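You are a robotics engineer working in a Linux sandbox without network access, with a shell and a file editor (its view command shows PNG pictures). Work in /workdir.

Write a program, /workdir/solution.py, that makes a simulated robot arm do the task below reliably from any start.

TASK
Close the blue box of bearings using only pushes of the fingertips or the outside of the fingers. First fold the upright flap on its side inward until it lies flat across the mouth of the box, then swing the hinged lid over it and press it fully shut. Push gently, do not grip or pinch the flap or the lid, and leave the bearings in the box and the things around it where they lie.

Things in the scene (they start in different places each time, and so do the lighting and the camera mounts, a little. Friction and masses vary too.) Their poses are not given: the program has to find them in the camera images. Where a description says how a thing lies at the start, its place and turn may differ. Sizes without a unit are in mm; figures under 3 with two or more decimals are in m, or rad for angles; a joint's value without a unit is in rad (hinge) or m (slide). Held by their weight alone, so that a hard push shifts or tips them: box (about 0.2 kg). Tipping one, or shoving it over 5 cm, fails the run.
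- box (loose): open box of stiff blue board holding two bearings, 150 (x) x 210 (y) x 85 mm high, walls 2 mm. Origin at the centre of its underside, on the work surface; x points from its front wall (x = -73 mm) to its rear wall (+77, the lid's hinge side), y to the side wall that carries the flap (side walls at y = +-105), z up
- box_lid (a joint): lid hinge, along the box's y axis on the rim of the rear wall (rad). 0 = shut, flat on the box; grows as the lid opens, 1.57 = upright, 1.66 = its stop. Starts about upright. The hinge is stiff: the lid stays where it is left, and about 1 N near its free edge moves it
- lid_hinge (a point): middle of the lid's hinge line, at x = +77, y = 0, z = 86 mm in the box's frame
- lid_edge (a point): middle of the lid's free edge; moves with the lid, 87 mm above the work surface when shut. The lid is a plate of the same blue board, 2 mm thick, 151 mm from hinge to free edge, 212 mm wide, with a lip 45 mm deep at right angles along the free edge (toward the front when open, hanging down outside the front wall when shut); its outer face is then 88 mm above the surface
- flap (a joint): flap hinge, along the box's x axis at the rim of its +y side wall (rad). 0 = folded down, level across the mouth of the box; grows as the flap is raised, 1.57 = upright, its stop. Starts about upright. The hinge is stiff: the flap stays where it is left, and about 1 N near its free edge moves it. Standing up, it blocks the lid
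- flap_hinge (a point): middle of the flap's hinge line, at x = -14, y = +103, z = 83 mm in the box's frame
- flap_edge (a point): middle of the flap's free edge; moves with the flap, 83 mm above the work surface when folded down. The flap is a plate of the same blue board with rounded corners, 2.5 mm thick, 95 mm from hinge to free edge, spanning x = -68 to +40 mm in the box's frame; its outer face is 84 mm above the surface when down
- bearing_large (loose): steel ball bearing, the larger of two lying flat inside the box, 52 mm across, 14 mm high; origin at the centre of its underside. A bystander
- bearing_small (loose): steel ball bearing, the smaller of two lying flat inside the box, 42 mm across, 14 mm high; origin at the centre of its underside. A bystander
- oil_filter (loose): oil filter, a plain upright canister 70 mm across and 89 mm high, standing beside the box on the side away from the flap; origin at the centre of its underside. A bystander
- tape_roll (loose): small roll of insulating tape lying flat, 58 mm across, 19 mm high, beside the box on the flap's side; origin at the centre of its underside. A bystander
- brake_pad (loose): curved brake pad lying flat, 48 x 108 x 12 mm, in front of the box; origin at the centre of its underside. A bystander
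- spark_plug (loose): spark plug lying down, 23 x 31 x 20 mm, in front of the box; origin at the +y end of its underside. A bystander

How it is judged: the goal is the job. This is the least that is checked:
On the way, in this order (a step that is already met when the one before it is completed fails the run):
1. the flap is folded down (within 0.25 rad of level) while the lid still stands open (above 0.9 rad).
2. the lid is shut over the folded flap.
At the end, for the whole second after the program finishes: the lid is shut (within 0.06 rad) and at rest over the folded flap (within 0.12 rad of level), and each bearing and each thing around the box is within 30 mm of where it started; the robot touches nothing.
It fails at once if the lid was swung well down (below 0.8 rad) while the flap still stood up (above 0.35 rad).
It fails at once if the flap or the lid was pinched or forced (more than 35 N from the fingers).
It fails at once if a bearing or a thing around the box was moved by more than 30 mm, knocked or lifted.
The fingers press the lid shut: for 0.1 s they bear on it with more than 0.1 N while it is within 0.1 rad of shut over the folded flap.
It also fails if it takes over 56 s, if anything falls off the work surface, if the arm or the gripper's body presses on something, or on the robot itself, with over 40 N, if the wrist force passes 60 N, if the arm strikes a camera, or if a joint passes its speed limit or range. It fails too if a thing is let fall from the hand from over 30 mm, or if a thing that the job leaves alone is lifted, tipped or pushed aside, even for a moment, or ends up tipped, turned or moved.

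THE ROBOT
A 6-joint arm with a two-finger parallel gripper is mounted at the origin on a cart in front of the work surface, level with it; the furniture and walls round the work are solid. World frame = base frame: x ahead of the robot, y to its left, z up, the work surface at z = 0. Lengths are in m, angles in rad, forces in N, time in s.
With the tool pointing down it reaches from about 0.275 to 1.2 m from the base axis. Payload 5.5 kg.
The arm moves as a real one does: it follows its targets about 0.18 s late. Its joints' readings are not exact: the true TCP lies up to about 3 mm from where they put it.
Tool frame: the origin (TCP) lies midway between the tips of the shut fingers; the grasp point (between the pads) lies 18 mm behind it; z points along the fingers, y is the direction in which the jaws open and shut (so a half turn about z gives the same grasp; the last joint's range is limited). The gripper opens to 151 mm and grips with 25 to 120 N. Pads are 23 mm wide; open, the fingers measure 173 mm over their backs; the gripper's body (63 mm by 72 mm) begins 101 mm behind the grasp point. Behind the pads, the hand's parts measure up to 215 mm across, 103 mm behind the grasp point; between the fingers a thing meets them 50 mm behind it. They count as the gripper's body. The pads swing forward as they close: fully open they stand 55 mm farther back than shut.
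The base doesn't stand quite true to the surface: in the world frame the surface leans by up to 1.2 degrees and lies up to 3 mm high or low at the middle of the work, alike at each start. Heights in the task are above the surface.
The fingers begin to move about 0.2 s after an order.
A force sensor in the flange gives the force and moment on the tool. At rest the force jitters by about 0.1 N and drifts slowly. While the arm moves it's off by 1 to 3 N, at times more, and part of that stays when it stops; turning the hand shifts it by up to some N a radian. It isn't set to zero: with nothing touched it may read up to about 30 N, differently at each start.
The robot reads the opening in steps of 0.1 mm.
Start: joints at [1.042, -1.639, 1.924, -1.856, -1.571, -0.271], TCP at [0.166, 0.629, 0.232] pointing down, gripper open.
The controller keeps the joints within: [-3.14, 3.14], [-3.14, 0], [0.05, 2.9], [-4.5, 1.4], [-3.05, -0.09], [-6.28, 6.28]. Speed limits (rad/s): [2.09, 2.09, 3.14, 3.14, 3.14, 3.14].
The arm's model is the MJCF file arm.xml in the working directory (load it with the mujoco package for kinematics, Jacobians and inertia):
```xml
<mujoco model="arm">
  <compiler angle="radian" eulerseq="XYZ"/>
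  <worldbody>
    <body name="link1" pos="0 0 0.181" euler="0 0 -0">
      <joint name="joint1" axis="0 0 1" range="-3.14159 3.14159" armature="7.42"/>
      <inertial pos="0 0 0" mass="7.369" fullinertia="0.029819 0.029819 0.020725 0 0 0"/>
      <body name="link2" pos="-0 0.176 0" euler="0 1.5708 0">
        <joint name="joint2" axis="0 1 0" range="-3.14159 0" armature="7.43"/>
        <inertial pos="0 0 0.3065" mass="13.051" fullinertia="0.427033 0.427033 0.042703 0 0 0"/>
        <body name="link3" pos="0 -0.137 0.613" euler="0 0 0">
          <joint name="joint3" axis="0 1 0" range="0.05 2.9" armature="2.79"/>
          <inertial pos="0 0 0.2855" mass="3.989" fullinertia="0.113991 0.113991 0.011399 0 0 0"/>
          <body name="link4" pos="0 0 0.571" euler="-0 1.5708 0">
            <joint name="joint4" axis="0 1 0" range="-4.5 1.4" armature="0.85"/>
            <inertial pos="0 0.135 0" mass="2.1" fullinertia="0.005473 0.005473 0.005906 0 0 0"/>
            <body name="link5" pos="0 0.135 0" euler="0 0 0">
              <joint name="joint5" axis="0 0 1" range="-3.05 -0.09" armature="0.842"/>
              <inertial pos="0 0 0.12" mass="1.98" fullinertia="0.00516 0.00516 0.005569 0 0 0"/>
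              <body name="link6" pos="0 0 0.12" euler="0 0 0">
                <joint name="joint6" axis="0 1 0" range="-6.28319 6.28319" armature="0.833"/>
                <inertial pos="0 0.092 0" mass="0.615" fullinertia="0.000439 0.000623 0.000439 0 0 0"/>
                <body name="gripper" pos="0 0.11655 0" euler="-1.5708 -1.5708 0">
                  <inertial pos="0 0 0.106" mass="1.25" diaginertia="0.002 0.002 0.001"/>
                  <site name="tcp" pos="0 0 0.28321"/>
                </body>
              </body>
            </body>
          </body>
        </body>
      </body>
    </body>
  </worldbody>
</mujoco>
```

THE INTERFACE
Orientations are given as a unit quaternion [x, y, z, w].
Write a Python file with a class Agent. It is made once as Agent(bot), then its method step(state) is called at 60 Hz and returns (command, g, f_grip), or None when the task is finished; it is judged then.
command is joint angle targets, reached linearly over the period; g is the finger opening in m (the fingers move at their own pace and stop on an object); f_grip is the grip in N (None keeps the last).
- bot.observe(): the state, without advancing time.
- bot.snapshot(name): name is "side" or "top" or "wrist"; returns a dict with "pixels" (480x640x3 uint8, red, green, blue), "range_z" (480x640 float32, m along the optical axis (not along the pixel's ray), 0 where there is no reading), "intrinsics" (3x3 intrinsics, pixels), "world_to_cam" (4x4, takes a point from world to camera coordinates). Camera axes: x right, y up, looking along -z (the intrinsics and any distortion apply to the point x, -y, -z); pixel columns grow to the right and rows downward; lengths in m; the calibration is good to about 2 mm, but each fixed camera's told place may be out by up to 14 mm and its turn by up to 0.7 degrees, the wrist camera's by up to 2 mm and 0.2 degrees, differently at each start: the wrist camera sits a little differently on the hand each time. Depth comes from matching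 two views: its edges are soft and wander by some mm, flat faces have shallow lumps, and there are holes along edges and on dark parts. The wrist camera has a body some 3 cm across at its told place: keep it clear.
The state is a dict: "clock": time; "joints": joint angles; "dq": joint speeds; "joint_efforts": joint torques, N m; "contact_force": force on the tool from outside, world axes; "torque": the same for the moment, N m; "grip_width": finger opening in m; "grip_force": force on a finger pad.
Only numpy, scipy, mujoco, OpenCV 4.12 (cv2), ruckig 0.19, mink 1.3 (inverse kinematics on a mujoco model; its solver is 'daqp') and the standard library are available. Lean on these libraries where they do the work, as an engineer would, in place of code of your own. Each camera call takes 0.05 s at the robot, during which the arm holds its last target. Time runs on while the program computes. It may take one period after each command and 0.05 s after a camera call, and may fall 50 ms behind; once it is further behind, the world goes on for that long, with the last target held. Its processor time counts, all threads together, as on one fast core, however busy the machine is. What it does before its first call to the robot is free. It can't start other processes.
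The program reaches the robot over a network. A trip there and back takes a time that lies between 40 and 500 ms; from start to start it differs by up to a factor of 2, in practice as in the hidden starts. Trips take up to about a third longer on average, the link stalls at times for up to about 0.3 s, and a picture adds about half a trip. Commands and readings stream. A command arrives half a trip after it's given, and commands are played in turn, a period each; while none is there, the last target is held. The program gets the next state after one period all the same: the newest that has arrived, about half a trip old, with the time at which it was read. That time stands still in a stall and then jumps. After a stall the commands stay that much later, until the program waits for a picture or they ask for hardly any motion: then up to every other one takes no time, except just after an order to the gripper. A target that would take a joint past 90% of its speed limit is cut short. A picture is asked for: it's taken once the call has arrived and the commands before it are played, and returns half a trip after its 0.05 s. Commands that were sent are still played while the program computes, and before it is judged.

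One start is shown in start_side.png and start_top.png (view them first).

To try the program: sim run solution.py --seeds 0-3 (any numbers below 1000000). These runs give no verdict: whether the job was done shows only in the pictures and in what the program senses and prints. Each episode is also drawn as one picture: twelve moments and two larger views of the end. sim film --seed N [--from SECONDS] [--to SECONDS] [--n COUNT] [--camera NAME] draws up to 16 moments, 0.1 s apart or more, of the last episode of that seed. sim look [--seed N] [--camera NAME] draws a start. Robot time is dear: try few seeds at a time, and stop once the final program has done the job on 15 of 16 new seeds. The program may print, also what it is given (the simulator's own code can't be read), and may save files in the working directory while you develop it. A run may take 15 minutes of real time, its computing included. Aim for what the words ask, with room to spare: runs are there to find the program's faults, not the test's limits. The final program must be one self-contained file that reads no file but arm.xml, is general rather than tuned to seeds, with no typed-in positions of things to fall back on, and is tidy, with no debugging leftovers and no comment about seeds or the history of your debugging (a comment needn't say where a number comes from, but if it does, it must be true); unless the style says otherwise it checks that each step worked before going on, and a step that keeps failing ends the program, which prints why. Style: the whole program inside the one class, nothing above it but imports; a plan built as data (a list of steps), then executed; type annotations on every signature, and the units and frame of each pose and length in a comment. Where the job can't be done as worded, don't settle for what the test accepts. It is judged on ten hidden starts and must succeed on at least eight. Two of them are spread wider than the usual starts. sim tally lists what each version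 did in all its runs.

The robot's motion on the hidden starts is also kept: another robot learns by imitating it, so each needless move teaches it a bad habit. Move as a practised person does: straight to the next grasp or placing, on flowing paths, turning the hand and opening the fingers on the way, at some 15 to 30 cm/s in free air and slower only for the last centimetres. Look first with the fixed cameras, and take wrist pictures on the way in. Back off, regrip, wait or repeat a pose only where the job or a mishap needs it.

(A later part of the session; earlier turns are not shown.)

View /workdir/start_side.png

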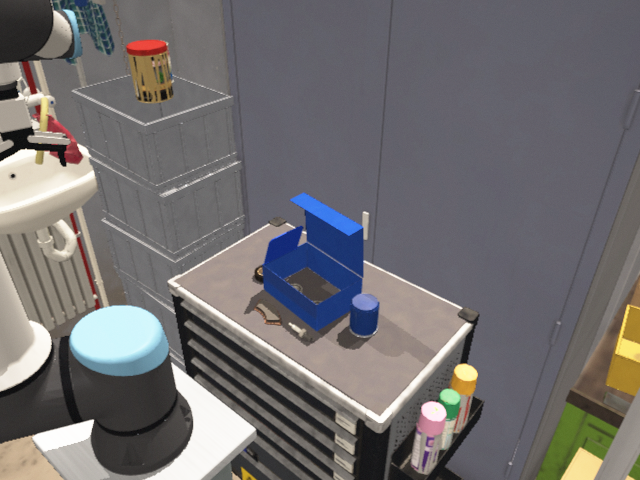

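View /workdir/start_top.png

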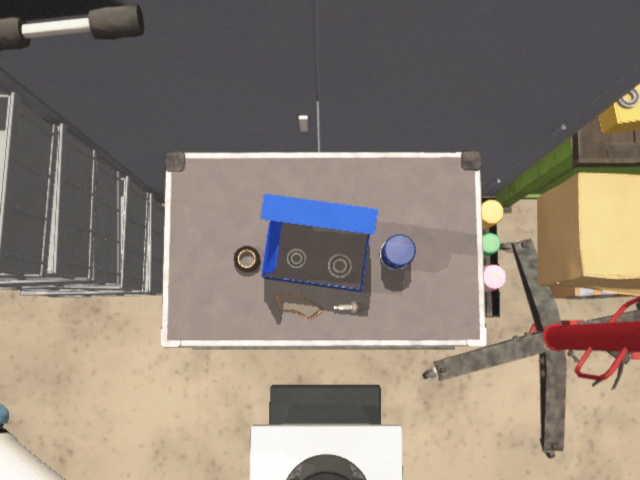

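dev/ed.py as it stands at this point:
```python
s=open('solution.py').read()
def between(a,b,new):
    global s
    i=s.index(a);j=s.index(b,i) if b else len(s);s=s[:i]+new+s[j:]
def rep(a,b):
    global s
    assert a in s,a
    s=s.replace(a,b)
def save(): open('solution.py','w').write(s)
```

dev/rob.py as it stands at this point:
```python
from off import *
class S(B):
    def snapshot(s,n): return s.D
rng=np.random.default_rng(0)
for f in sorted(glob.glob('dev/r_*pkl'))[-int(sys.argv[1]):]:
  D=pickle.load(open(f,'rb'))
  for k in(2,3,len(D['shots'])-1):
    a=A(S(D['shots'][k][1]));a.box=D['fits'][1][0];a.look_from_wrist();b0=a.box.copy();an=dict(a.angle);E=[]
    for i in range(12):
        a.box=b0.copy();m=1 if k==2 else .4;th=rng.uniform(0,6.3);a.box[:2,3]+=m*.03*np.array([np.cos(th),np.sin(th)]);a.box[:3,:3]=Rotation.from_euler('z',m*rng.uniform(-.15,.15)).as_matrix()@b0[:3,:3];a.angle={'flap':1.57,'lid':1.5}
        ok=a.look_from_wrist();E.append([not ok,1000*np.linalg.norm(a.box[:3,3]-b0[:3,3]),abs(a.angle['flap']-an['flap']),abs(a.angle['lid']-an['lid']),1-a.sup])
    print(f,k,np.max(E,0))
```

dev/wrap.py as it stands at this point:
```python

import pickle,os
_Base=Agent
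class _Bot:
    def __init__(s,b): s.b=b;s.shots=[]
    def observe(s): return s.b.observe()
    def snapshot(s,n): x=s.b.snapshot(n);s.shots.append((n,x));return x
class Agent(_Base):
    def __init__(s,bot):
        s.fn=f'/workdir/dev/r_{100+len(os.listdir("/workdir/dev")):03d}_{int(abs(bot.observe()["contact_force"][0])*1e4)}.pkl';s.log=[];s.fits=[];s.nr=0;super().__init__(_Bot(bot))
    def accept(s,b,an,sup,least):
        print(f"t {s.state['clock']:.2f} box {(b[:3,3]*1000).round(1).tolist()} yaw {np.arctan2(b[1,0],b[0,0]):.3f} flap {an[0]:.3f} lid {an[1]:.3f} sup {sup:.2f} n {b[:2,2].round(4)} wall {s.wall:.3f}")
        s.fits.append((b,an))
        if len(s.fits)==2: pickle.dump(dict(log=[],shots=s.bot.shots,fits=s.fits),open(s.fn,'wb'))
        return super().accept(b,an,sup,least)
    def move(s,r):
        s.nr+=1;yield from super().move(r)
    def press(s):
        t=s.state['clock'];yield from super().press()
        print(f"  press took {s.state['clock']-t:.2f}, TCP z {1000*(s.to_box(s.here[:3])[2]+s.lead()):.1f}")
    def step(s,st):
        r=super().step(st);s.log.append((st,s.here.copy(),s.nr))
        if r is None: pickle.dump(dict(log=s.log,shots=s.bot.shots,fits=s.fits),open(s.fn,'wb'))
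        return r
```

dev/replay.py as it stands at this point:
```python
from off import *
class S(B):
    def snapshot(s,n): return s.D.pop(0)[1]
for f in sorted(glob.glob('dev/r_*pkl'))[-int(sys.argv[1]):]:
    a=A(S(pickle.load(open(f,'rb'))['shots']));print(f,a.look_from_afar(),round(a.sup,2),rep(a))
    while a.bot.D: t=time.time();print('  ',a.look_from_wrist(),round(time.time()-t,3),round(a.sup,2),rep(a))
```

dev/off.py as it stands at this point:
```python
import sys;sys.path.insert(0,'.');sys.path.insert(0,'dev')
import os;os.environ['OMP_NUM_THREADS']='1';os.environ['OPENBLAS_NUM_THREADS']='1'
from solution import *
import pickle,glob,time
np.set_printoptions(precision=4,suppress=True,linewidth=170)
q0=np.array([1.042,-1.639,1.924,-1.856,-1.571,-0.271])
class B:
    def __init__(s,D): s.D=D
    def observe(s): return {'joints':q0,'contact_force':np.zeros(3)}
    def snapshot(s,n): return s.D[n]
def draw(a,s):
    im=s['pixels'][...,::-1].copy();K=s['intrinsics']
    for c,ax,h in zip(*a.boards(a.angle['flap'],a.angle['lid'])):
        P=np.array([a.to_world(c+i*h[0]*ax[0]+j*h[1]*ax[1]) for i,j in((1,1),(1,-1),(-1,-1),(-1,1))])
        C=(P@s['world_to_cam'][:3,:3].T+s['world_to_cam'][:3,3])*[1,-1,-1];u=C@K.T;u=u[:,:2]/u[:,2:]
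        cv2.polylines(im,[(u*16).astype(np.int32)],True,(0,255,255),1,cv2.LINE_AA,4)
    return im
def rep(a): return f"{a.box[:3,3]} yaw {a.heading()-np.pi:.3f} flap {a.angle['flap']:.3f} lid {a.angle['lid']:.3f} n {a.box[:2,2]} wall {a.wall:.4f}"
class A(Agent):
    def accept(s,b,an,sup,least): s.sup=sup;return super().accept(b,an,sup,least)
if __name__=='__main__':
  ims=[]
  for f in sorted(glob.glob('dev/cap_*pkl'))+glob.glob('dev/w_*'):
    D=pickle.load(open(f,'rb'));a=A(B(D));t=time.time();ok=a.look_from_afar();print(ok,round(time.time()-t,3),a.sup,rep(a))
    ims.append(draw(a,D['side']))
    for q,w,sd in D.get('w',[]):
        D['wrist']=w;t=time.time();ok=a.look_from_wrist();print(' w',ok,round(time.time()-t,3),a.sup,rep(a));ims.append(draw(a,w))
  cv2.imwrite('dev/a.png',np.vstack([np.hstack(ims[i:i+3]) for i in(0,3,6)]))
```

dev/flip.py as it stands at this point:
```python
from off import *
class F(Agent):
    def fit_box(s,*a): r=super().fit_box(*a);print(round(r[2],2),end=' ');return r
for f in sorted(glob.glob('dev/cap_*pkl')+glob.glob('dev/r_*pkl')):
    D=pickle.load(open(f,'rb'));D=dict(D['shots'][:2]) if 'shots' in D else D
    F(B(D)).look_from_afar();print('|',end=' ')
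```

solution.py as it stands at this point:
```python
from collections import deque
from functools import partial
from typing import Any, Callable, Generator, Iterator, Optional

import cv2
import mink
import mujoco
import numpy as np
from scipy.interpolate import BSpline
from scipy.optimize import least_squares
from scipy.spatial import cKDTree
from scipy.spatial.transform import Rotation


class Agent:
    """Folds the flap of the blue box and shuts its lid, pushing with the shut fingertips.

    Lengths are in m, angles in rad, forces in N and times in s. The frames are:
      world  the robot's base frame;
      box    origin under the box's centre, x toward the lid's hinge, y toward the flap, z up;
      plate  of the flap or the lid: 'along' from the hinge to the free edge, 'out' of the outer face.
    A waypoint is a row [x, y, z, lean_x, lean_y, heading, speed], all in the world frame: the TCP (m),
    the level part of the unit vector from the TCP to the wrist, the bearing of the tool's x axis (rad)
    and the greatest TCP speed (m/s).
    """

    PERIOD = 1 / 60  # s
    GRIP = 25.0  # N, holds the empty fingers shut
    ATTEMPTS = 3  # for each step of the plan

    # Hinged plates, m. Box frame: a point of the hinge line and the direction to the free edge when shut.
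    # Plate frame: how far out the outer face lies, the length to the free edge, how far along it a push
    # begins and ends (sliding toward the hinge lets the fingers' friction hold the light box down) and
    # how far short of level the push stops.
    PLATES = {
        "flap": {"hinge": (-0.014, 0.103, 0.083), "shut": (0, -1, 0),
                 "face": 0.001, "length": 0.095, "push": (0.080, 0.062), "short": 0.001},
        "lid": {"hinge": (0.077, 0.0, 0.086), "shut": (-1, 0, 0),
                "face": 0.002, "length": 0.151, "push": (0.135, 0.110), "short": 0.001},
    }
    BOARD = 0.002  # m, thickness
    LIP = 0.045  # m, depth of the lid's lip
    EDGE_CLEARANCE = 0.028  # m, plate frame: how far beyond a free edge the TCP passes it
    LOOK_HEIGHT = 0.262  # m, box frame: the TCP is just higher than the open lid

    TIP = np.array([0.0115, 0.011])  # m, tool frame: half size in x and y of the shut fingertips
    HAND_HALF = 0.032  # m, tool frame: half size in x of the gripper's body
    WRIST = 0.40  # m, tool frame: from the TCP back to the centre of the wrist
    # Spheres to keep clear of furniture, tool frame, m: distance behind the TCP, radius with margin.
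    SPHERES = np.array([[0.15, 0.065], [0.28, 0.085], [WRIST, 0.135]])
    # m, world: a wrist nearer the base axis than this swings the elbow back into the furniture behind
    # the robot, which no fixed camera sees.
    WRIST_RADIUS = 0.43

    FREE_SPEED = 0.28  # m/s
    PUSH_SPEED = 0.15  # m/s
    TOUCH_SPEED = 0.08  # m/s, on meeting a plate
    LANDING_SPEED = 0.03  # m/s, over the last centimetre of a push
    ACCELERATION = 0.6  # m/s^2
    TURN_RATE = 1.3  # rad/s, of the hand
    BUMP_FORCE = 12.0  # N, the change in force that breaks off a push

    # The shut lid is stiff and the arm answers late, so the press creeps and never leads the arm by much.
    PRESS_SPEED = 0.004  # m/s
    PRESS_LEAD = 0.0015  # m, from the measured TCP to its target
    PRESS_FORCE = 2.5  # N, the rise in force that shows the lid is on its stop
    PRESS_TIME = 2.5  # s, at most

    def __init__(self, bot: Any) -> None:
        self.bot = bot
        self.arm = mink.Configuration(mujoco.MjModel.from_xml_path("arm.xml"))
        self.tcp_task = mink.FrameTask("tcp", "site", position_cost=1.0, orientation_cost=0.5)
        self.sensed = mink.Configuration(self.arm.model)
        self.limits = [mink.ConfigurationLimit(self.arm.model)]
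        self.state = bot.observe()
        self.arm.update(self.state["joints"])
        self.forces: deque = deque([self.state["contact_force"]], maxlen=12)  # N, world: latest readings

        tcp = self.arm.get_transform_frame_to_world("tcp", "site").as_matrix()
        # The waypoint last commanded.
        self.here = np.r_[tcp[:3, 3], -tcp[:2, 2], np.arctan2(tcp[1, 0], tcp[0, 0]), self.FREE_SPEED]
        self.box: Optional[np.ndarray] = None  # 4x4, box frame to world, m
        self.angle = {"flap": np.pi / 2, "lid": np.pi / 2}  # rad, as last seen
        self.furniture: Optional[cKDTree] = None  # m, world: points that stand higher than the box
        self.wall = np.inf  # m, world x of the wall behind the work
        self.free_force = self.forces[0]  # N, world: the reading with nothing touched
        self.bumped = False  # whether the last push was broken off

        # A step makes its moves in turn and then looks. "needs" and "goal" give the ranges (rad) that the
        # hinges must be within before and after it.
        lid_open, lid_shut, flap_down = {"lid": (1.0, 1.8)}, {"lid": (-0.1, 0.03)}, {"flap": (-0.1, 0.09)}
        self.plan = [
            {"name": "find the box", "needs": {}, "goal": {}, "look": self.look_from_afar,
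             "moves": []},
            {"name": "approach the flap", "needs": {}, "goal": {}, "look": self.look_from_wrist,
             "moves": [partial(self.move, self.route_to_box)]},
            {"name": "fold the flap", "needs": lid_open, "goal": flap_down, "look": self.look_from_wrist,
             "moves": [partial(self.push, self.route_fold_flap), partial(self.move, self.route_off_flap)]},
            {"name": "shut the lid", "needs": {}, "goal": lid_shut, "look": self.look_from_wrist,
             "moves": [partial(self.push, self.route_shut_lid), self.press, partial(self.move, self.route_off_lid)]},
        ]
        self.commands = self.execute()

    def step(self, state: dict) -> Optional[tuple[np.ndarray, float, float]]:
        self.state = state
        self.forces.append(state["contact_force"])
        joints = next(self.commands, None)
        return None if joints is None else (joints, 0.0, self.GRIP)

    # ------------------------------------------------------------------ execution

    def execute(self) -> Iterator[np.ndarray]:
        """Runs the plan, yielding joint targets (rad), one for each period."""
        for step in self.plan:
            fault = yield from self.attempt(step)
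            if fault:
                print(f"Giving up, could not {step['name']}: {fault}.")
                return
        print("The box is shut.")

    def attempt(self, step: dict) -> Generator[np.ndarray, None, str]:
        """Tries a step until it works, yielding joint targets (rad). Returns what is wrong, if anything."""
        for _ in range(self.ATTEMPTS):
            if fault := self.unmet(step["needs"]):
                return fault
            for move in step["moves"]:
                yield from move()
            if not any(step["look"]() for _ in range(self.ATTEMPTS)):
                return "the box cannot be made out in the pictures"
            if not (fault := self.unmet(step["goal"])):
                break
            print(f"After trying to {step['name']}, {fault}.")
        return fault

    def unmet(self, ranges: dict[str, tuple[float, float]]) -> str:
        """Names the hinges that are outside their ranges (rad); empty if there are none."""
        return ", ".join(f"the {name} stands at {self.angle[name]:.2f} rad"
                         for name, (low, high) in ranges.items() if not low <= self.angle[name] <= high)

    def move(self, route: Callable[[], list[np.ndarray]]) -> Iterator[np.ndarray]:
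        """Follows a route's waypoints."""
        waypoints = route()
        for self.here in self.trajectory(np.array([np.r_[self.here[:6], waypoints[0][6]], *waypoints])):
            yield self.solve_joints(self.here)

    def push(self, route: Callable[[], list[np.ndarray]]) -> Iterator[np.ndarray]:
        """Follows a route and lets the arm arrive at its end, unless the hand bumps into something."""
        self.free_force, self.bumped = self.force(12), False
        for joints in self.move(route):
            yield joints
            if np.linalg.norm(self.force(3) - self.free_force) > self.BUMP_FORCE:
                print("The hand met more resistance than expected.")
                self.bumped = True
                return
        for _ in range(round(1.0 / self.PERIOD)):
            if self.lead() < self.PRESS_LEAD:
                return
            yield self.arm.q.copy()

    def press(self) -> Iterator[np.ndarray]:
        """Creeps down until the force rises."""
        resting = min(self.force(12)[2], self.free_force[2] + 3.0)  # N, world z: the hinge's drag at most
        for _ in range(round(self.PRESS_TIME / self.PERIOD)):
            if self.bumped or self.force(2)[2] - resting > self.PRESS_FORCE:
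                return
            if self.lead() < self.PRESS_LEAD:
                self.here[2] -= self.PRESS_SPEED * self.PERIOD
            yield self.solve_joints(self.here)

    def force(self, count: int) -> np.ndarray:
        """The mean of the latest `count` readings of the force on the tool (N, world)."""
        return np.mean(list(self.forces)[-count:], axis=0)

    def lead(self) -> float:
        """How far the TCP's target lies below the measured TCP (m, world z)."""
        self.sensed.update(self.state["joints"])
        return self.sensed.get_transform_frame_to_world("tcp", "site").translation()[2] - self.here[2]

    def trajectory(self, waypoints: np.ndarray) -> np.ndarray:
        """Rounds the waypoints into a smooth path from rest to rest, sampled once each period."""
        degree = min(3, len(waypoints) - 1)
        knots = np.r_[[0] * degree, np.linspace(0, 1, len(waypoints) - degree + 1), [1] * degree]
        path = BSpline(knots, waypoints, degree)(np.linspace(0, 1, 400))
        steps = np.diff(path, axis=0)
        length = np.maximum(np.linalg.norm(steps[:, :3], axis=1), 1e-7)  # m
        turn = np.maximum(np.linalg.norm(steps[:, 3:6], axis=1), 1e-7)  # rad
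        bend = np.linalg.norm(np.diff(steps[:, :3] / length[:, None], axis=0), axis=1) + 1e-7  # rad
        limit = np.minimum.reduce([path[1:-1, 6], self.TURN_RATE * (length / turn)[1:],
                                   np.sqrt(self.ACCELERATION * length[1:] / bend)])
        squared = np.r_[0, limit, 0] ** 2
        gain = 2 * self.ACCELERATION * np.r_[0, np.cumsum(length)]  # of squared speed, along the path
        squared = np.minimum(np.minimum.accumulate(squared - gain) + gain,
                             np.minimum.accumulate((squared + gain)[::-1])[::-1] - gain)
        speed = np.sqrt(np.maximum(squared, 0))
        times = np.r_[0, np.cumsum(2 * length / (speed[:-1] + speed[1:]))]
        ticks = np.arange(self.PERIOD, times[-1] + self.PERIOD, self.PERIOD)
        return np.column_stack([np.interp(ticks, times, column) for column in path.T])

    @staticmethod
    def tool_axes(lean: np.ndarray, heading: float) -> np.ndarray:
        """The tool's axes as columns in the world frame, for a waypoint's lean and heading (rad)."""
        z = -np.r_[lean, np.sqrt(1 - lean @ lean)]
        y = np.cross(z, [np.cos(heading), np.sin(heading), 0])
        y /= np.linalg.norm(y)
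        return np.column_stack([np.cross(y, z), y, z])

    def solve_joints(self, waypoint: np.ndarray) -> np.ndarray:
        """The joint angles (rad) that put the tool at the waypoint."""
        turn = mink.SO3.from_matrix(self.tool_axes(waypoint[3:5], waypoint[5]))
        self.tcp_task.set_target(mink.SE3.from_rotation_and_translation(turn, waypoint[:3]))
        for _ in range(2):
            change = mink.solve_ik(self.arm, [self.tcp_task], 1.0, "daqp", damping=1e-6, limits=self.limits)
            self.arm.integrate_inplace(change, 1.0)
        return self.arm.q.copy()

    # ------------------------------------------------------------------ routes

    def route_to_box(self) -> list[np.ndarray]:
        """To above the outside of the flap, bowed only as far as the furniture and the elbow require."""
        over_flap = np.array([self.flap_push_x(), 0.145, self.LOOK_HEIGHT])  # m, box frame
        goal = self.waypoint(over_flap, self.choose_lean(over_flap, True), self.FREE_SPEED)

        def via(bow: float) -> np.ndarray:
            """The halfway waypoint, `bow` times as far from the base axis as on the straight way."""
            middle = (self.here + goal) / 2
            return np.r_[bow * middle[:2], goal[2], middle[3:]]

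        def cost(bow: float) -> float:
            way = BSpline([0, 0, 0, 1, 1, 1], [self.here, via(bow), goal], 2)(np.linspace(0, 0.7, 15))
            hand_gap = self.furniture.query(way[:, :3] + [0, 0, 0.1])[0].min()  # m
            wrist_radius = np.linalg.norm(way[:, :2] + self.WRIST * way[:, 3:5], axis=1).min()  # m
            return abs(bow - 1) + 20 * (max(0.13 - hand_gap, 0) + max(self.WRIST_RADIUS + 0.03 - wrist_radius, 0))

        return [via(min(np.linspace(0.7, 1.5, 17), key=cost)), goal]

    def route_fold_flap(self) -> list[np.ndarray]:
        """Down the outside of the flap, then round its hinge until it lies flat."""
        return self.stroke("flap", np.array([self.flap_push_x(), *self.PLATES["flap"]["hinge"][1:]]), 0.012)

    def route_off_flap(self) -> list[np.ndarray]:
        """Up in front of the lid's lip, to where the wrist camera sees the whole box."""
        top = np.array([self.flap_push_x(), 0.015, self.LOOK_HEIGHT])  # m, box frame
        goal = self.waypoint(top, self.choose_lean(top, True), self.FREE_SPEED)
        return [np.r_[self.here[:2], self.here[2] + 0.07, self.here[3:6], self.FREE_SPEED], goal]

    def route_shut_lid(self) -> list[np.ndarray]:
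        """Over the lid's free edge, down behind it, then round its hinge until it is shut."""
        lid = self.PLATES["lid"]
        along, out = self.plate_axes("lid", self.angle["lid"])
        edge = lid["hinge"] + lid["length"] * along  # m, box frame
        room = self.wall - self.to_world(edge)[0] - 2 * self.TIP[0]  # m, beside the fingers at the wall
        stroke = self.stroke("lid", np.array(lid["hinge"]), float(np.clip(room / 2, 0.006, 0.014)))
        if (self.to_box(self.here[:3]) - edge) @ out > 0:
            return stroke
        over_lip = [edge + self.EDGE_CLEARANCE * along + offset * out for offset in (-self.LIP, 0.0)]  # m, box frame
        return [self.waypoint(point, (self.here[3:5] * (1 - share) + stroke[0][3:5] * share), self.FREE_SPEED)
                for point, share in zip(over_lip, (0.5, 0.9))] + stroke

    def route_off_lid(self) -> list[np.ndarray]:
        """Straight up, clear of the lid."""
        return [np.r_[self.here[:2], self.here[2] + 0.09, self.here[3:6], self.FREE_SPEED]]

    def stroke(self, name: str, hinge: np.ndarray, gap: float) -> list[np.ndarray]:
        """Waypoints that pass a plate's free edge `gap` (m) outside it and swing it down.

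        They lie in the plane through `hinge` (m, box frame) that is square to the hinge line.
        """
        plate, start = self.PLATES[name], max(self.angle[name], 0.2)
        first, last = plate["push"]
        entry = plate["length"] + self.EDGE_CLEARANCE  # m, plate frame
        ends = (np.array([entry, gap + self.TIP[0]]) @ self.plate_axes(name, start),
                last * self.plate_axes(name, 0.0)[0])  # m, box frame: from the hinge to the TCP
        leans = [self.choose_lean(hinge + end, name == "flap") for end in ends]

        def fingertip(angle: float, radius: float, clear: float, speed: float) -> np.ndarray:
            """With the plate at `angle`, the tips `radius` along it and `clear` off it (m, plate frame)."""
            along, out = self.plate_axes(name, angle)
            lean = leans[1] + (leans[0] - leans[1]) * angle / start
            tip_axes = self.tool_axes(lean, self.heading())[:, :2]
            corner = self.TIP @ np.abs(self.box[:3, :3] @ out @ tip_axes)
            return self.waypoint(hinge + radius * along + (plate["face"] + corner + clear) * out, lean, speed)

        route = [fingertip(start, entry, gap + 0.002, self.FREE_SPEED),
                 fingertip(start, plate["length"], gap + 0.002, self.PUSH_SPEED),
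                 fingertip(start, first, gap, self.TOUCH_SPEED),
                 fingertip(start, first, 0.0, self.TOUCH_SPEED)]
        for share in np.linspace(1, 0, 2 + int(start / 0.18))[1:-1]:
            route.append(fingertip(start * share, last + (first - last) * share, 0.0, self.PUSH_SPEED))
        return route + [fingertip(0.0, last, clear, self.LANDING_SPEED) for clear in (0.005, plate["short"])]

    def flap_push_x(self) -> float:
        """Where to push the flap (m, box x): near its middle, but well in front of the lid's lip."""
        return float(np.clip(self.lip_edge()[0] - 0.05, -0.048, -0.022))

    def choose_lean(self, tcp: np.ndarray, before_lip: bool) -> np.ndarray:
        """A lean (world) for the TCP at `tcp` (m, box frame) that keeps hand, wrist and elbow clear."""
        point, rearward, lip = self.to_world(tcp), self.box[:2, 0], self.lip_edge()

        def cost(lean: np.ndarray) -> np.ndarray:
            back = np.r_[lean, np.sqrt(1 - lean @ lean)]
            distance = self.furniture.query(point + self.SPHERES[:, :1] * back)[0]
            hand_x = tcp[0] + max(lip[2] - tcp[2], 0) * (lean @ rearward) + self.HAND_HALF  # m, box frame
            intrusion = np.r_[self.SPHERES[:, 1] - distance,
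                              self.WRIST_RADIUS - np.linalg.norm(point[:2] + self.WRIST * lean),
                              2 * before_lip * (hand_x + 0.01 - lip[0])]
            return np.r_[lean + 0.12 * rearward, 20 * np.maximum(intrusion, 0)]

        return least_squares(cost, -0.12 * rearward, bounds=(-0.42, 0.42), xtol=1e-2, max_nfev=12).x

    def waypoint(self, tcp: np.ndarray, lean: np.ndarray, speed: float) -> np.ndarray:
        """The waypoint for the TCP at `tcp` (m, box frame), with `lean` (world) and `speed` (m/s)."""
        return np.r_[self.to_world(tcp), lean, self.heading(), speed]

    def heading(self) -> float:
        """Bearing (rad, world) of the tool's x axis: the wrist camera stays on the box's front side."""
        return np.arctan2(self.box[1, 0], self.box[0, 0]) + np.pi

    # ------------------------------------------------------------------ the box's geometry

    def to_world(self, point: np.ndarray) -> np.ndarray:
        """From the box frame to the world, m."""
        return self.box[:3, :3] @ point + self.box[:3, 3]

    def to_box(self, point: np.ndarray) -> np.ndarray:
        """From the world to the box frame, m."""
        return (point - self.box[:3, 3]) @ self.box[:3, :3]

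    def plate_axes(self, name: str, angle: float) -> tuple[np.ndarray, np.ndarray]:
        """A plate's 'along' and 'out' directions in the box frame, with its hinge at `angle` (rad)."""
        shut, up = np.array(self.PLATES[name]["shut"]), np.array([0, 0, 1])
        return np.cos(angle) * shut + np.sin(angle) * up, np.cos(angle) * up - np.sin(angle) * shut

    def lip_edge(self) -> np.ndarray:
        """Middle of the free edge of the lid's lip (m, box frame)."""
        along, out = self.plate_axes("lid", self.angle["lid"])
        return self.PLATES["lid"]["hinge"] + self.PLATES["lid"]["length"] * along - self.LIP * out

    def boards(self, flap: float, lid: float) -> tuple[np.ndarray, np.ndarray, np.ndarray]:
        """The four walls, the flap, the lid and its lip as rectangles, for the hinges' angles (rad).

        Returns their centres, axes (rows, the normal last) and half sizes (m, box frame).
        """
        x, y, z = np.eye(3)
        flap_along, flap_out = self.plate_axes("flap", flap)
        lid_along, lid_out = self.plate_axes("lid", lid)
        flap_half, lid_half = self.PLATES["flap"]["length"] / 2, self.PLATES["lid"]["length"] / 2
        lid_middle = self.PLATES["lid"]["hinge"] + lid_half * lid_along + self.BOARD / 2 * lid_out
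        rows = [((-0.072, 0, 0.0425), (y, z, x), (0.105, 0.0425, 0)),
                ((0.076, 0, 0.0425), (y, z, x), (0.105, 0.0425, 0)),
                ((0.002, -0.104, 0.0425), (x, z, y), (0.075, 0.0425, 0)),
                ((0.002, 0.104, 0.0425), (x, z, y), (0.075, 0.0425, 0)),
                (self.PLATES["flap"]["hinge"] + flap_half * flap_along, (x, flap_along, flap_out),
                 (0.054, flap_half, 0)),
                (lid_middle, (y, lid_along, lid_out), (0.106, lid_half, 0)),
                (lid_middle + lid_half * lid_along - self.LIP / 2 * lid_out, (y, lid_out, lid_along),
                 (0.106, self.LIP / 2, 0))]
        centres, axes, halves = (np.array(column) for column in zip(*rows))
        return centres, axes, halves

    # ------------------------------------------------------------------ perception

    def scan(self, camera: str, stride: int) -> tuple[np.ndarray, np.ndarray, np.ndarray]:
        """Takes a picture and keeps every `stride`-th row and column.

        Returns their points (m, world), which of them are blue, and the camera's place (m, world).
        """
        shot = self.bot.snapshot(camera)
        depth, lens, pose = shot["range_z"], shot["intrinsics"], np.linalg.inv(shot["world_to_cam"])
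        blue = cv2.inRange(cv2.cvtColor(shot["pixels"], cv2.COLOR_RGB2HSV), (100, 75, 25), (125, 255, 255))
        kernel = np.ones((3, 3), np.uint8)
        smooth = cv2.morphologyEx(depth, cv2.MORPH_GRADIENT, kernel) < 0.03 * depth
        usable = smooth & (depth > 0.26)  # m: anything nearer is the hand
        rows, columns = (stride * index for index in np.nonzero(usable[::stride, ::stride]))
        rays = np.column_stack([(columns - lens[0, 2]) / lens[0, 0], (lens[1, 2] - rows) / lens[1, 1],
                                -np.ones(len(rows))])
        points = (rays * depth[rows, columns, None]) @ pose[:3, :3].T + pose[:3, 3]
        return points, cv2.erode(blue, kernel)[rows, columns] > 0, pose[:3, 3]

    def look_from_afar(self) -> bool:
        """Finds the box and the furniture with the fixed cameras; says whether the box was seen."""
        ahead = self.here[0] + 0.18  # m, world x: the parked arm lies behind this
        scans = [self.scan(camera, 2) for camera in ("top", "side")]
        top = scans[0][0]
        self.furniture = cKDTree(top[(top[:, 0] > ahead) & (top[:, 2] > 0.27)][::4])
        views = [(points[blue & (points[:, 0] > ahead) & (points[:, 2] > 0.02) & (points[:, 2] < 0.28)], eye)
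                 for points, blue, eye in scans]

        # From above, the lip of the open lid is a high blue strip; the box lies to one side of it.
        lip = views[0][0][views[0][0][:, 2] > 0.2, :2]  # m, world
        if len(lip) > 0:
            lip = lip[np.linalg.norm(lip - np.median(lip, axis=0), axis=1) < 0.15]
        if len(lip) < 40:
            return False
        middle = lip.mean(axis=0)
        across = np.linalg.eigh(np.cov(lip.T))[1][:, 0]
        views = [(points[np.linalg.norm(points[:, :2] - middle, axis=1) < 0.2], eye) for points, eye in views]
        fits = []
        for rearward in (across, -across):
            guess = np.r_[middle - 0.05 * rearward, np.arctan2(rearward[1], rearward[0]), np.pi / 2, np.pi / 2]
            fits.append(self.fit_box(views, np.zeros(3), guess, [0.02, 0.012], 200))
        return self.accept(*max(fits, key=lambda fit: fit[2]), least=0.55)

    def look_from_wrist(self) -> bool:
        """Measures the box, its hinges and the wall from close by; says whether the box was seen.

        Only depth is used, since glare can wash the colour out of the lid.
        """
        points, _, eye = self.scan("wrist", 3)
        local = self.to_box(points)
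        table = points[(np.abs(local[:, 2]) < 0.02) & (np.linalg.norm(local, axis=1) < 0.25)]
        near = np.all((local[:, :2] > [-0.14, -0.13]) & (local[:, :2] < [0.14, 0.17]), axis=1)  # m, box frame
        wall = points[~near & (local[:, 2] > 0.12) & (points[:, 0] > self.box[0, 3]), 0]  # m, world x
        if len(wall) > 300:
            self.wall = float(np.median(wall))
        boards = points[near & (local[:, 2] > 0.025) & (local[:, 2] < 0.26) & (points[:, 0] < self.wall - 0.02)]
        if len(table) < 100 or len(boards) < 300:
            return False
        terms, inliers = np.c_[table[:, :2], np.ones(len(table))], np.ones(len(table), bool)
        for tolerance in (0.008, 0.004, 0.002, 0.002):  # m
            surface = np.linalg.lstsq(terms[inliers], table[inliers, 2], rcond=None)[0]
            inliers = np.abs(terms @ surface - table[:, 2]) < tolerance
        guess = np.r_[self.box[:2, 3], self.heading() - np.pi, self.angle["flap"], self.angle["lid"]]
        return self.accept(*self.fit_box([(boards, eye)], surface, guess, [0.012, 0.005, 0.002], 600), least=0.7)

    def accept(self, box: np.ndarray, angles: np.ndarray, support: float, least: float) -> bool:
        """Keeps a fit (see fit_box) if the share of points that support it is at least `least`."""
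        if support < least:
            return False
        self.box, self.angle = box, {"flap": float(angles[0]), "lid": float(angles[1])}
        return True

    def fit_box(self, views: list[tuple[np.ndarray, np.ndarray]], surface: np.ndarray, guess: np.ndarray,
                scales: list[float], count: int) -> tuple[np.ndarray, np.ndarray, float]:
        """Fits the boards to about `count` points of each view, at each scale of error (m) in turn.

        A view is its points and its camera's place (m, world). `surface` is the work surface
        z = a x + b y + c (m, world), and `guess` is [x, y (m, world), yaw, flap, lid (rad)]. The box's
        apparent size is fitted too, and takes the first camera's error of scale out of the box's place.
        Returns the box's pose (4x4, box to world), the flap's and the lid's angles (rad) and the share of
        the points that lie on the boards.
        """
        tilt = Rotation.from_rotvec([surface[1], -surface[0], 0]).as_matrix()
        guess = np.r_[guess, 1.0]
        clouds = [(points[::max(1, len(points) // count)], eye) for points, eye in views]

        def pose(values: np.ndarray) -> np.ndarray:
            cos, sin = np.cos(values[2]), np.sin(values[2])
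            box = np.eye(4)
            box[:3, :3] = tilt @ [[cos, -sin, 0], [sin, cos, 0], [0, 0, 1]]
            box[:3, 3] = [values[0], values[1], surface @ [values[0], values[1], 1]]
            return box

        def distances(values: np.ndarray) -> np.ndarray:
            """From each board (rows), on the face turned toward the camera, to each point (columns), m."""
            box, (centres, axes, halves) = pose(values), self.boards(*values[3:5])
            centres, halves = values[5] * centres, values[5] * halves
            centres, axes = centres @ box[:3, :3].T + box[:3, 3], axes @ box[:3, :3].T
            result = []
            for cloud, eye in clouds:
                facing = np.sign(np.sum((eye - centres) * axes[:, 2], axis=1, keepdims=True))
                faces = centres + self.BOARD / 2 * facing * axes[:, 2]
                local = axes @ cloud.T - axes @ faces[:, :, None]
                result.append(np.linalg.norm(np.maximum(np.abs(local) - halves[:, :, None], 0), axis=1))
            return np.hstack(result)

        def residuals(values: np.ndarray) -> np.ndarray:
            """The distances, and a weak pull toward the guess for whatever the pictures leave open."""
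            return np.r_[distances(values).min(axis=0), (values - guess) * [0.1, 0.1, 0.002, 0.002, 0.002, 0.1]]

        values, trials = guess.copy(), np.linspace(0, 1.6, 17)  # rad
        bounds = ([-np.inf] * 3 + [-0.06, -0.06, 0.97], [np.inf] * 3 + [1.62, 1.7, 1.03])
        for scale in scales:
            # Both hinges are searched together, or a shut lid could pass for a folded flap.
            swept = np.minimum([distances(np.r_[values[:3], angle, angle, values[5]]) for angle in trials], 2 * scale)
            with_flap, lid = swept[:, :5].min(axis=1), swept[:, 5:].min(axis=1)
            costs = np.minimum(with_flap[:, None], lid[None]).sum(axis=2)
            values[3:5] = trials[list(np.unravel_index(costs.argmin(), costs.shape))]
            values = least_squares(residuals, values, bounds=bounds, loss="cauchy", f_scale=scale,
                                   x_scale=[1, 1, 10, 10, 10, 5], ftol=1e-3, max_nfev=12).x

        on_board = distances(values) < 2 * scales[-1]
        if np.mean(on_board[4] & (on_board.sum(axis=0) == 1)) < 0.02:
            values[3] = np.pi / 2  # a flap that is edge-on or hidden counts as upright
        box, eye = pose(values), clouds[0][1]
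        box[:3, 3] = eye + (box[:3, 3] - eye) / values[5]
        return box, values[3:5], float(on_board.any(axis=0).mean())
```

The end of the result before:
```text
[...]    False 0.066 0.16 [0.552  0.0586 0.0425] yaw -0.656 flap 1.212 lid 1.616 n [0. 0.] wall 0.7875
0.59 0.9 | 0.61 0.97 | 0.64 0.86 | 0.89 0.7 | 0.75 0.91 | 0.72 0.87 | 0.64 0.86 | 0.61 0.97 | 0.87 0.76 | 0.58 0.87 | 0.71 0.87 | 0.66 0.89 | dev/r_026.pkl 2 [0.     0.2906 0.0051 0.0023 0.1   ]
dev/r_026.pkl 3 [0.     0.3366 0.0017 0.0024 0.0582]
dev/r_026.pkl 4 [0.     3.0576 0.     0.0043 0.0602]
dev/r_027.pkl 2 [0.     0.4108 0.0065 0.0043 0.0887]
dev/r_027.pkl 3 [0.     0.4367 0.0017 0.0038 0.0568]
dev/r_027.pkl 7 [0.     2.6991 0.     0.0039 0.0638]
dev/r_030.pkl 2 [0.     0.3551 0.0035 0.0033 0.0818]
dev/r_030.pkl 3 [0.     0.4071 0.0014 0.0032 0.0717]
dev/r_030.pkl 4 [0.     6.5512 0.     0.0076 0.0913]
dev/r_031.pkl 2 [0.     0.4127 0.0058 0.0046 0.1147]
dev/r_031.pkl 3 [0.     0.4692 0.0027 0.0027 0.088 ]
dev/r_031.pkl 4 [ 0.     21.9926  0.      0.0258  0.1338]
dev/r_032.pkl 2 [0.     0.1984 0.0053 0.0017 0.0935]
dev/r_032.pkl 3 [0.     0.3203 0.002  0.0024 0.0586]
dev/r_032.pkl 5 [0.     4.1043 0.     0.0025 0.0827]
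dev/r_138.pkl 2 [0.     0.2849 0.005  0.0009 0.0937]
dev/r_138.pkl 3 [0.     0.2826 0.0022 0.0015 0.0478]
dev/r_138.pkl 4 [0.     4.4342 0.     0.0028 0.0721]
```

```bash
cd /workdir; cat > dev/p4.py <<'E'
from ed import *
between("    def accept(","        def pose(",'''    def accept(self, box: np.ndarray, values: np.ndarray, support: float, least: float) -> bool:
        """Keeps a fit (see fit_box) if the share of points that support it is at least `least`."""
        if support < least:
            return False
        self.box, self.angle, self.size = box, {"flap": values[3], "lid": values[4]}, values[5]
        return True

    def fit_box(self, views: list[tuple[np.ndarray, np.ndarray]], surface: np.ndarray, guess: np.ndarray,
                scales: list[float], count: int, fit_size: bool) -> tuple[np.ndarray, np.ndarray, float]:
        """Fits the boards to about `count` points of each view, at each scale of error (m) in turn.

        A view is its points and its camera's place (m, world). `surface` is the work surface
        z = a x + b y + c (m, world). `guess` is [x, y (m, world), yaw, flap, lid (rad), size], where size
        is the box's apparent size over its true one, and so the scale of the first camera's depths.
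        Returns the box's pose (4x4, box to world) with that scale taken out, the fitted values and the
        share of the points that lie on the boards.
        """
        tilt = Rotation.from_rotvec([surface[1], -surface[0], 0]).as_matrix()
        clouds = [(points[::max(1, len(points) // count)], eye) for points, eye in views]

''')
rep("        bounds = ([-np.inf] * 3 + [-0.06, -0.06, 0.97], [np.inf] * 3 + [1.62, 1.7, 1.03])",
"        slack = 0.025 if fit_size else 1e-5\n        bounds = ([-np.inf] * 3 + [-0.06, -0.06, guess[5] - slack], [np.inf] * 3 + [1.62, 1.7, guess[5] + slack])")
rep("return box, values[3:5],","return box, values,")
rep('''            guess = np.r_[middle - 0.05 * rearward, np.arctan2(rearward[1], rearward[0]), np.pi / 2, np.pi / 2]''',
'''            yaw = np.arctan2(rearward[1], rearward[0])
            guess = np.r_[middle - 0.05 * rearward, yaw, np.pi / 2, np.pi / 2, 1.0]''')
rep("0.012], 200))","0.012], 200, fit_size=False))")
rep('self.angle["flap"], self.angle["lid"]]\n        return self.accept(*self.fit_box([(boards, eye)], surface, guess, [0.012, 0.005, 0.002], 600), least=0.7)',
'self.angle["flap"], self.angle["lid"], self.size]\n        fit = self.fit_box([(boards, eye)], surface, guess, [0.012, 0.005, 0.002], 600, fit_size)\n        return self.accept(*fit, least=0.7)')
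rep("def look_from_wrist(self)","def look_from_wrist(self, fit_size: bool)")
rep("        Only depth is used, since glare can wash the colour out of the lid.\n","        Only depth is used, since glare can wash the colour out of the lid. With `fit_size` the box also\n        serves to gauge the depths; it shows enough of itself for that only while it is open.\n")
rep("        self.furniture: O","        self.size = 1.0  # the box's apparent size over its true one, as last seen\n        self.furniture: O")
between("        self.plan = [","        self.commands",'''        self.plan = [
            {"name": "find the box", "needs": {},
             "moves": [],
             "look": self.look_from_afar, "goal": {}},
            {"name": "approach the flap", "needs": {},
             "moves": [partial(self.move, self.route_to_box)],
             "look": partial(self.look_from_wrist, fit_size=True), "goal": {}},
            {"name": "fold the flap", "needs": lid_open,
             "moves": [partial(self.push, self.route_fold_flap), partial(self.move, self.route_off_flap)],
             "look": partial(self.look_from_wrist, fit_size=True), "goal": flap_down},
            {"name": "shut the lid", "needs": {},
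             "moves": [partial(self.push, self.route_shut_lid), self.press, partial(self.move, self.route_off_lid)],
             "look": partial(self.look_from_wrist, fit_size=False), "goal": lid_shut},
        ]
''')
save()
E
python dev/p4.py
sed -i 's/a.look_from_wrist()/a.look_from_wrist(len(a.bot.D)>1)/' dev/replay.py; sed -i 's/a.look_from_wrist()/a.look_from_wrist(k<4)/g' dev/rob.py; sed -i 's/a.look_from_wrist()/a.look_from_wrist(True)/;s/wall {a.wall:.4f}/wall {a.wall:.4f} size {a.size:.4f}/' dev/off.py; sed -i 's/def fit_box(s,\*a): r=super().fit_box(\*a)/def fit_box(s,*a,**k): r=super().fit_box(*a,**k)/' dev/flip.py
sed -i 's/{an\[0\]:.3f}/{an[3]:.3f}/;s/{an\[1\]:.3f}/{an[4]:.3f} size {an[5]:.4f}/;s/s.fits.append((b,an))/s.fits.append((b,an[3:5]))/' dev/wrap.py
python dev/replay.py 6; python dev/flip.py; python dev/rob.py 6
```

```text
dev/r_026.pkl True 0.86 [0.6123 0.0066 0.    ] yaw -0.526 flap 1.497 lid 1.682 n [0. 0.] wall inf size 1.0000
   True 0.072 1.0 [ 0.6107 -0.0068  0.0001] yaw -0.538 flap 1.415 lid 1.599 n [-0.0076 -0.0022] wall 0.7919 size 1.0015
   True 0.068 0.98 [ 0.611  -0.0079 -0.001 ] yaw -0.542 flap -0.036 lid 1.603 n [-0.0051 -0.0033] wall 0.7919 size 1.0001
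   True 0.087 0.99 [ 0.6099 -0.0062 -0.0007] yaw -0.546 flap 1.571 lid -0.018 n [-0.0054 -0.0029] wall 0.7919 size 1.0001
dev/r_027.pkl True 0.97 [ 0.5461  0.0307 -0.    ] yaw 0.731 flap 1.431 lid 1.507 n [0. 0.] wall inf size 1.0000
   True 0.086 1.0 [0.5592 0.0226 0.0005] yaw 0.741 flap 1.310 lid 1.540 n [-0.0068 -0.0034] wall 0.7919 size 0.9990
   True 0.074 0.99 [ 0.5594  0.0232 -0.0004] yaw 0.738 flap -0.036 lid 1.545 n [-0.0053 -0.0044] wall 0.7910 size 0.9986
   True 0.101 0.99 [ 0.558   0.0225 -0.0081] yaw 0.755 flap 1.571 lid -0.004 n [-0.0046 -0.0042] wall 0.7910 size 0.9782
   True 0.088 0.99 [ 0.5587  0.0225 -0.0078] yaw 0.735 flap 1.571 lid -0.005 n [-0.0044 -0.0046] wall 0.7909 size 0.9794
   True 0.084 0.99 [ 0.5584  0.0236 -0.0088] yaw 0.741 flap 1.571 lid -0.003 n [-0.0048 -0.0044] wall 0.7909 size 0.9772
   True 0.065 0.99 [ 0.5591  0.0227 -0.0089] yaw 0.736 flap 1.571 lid -0.002 n [-0.0045 -0.0044] wall 0.7909 size 0.9772
dev/r_030.pkl True 0.88 [ 0.5844 -0.1075 -0.    ] yaw -0.847 flap 1.438 lid 1.401 n [0. 0.] wall inf size 1.0000
   True 0.072 1.0 [ 0.5813 -0.1244 -0.0009] yaw -0.834 flap 1.380 lid 1.483 n [-0.0043  0.0011] wall 0.7874 size 0.9945
   True 0.061 0.97 [ 0.5806 -0.1243 -0.0026] yaw -0.832 flap 0.036 lid 1.497 n [-0.0021 -0.0008] wall 0.7865 size 0.9927
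   True 0.074 0.97 [ 0.5761 -0.1241 -0.0025] yaw -0.839 flap 1.571 lid -0.019 n [-0.0018 -0.0008] wall 0.7866 size 0.9927
dev/r_031.pkl True 0.82 [0.4812 0.0224 0.    ] yaw -0.103 flap 1.480 lid 1.594 n [0. 0.] wall inf size 1.0000
   True 0.054 0.97 [ 0.4828  0.0204 -0.0001] yaw -0.130 flap 1.406 lid 1.526 n [-0.0056 -0.0013] wall 0.7880 size 0.9970
   True 0.058 0.97 [ 0.4824  0.0198 -0.0016] yaw -0.132 flap 0.019 lid 1.532 n [-0.0042 -0.0016] wall 0.7880 size 0.9951
   True 0.091 0.96 [ 0.4789  0.018  -0.0014] yaw -0.126 flap 1.571 lid -0.018 n [-0.0041 -0.0019] wall 0.7880 size 0.9951
dev/r_032.pkl True 0.89 [ 0.6208 -0.0659 -0.    ] yaw 0.144 flap 1.568 lid 1.421 n [0. 0.] wall inf size 1.0000
   True 0.066 0.96 [ 0.6175 -0.063  -0.0011] yaw 0.119 flap 1.400 lid 1.570 n [-0.0049 -0.001 ] wall 0.7844 size 0.9886
   True 0.064 0.98 [ 0.617  -0.0618 -0.0026] yaw 0.123 flap 0.065 lid 1.572 n [-0.0035 -0.0015] wall 0.7840 size 0.9872
   True 0.058 0.97 [ 0.6168 -0.0625 -0.0024] yaw 0.125 flap 0.054 lid 1.571 n [-0.0036 -0.0016] wall 0.7837 size 0.9876
   True 0.071 0.98 [ 0.614  -0.0639 -0.0023] yaw 0.116 flap 1.571 lid -0.019 n [-0.0033 -0.0015] wall 0.7839 size 0.9876
dev/r_138.pkl True 0.89 [0.5593 0.0608 0.    ] yaw -0.668 flap 1.260 lid 1.700 n [0. 0.] wall inf size 1.0000
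   True 0.071 0.96 [0.5716 0.0647 0.001 ] yaw -0.654 flap 1.235 lid 1.641 n [-0.0069 -0.0029] wall 0.7886 size 0.9916
   True 0.06 0.98 [0.5715 0.065  0.0006] yaw -0.652 flap 0.069 lid 1.640 n [-0.005  -0.0035] wall 0.7877 size 0.9913
   True 0.077 1.0 [0.5699 0.0673 0.0009] yaw -0.650 flap 1.571 lid -0.019 n [-0.0048 -0.0033] wall 0.7876 size 0.9913
0.53 0.9 | 0.77 0.97 | 0.63 0.86 | 0.9 0.65 | 0.74 0.91 | 0.67 0.86 | 0.63 0.86 | 0.77 0.97 | 0.88 0.73 | 0.52 0.82 | 0.59 0.89 | 0.63 0.89 | dev/r_026.pkl 2 [0.     0.2914 0.0051 0.0023 0.1   ]
dev/r_026.pkl 3 [0.     0.3375 0.0017 0.0023 0.0582]
dev/r_026.pkl 4 [0.     2.9283 0.     0.0005 0.0513]
dev/r_027.pkl 2 [0.     0.4109 0.0065 0.0043 0.0887]
dev/r_027.pkl 3 [0.     0.4379 0.0019 0.0038 0.0568]
dev/r_027.pkl 7 [0.     4.9063 0.     0.0014 0.0482]
dev/r_030.pkl 2 [0.     0.3525 0.0035 0.0032 0.0818]
dev/r_030.pkl 3 [0.     0.4038 0.0014 0.0033 0.0717]
dev/r_030.pkl 4 [0.     6.676  0.     0.0003 0.0935]
dev/r_031.pkl 2 [0.     0.412  0.0057 0.0046 0.1147]
dev/r_031.pkl 3 [0.     0.4506 0.0022 0.0033 0.0849]
dev/r_031.pkl 4 [ 0.     16.5493  0.      0.0029  0.1283]
dev/r_032.pkl 2 [0.     0.1924 0.0053 0.0017 0.0935]
dev/r_032.pkl 3 [0.     0.2988 0.002  0.0025 0.0586]
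dev/r_032.pkl 5 [0.     7.142  0.     0.0009 0.0655]
dev/r_138.pkl 2 [0.     0.285  0.005  0.001  0.0937]
dev/r_138.pkl 3 [0.     0.2753 0.0022 0.0015 0.0478]
dev/r_138.pkl 4 [0.     6.8006 0.     0.0016 0.0472]
```

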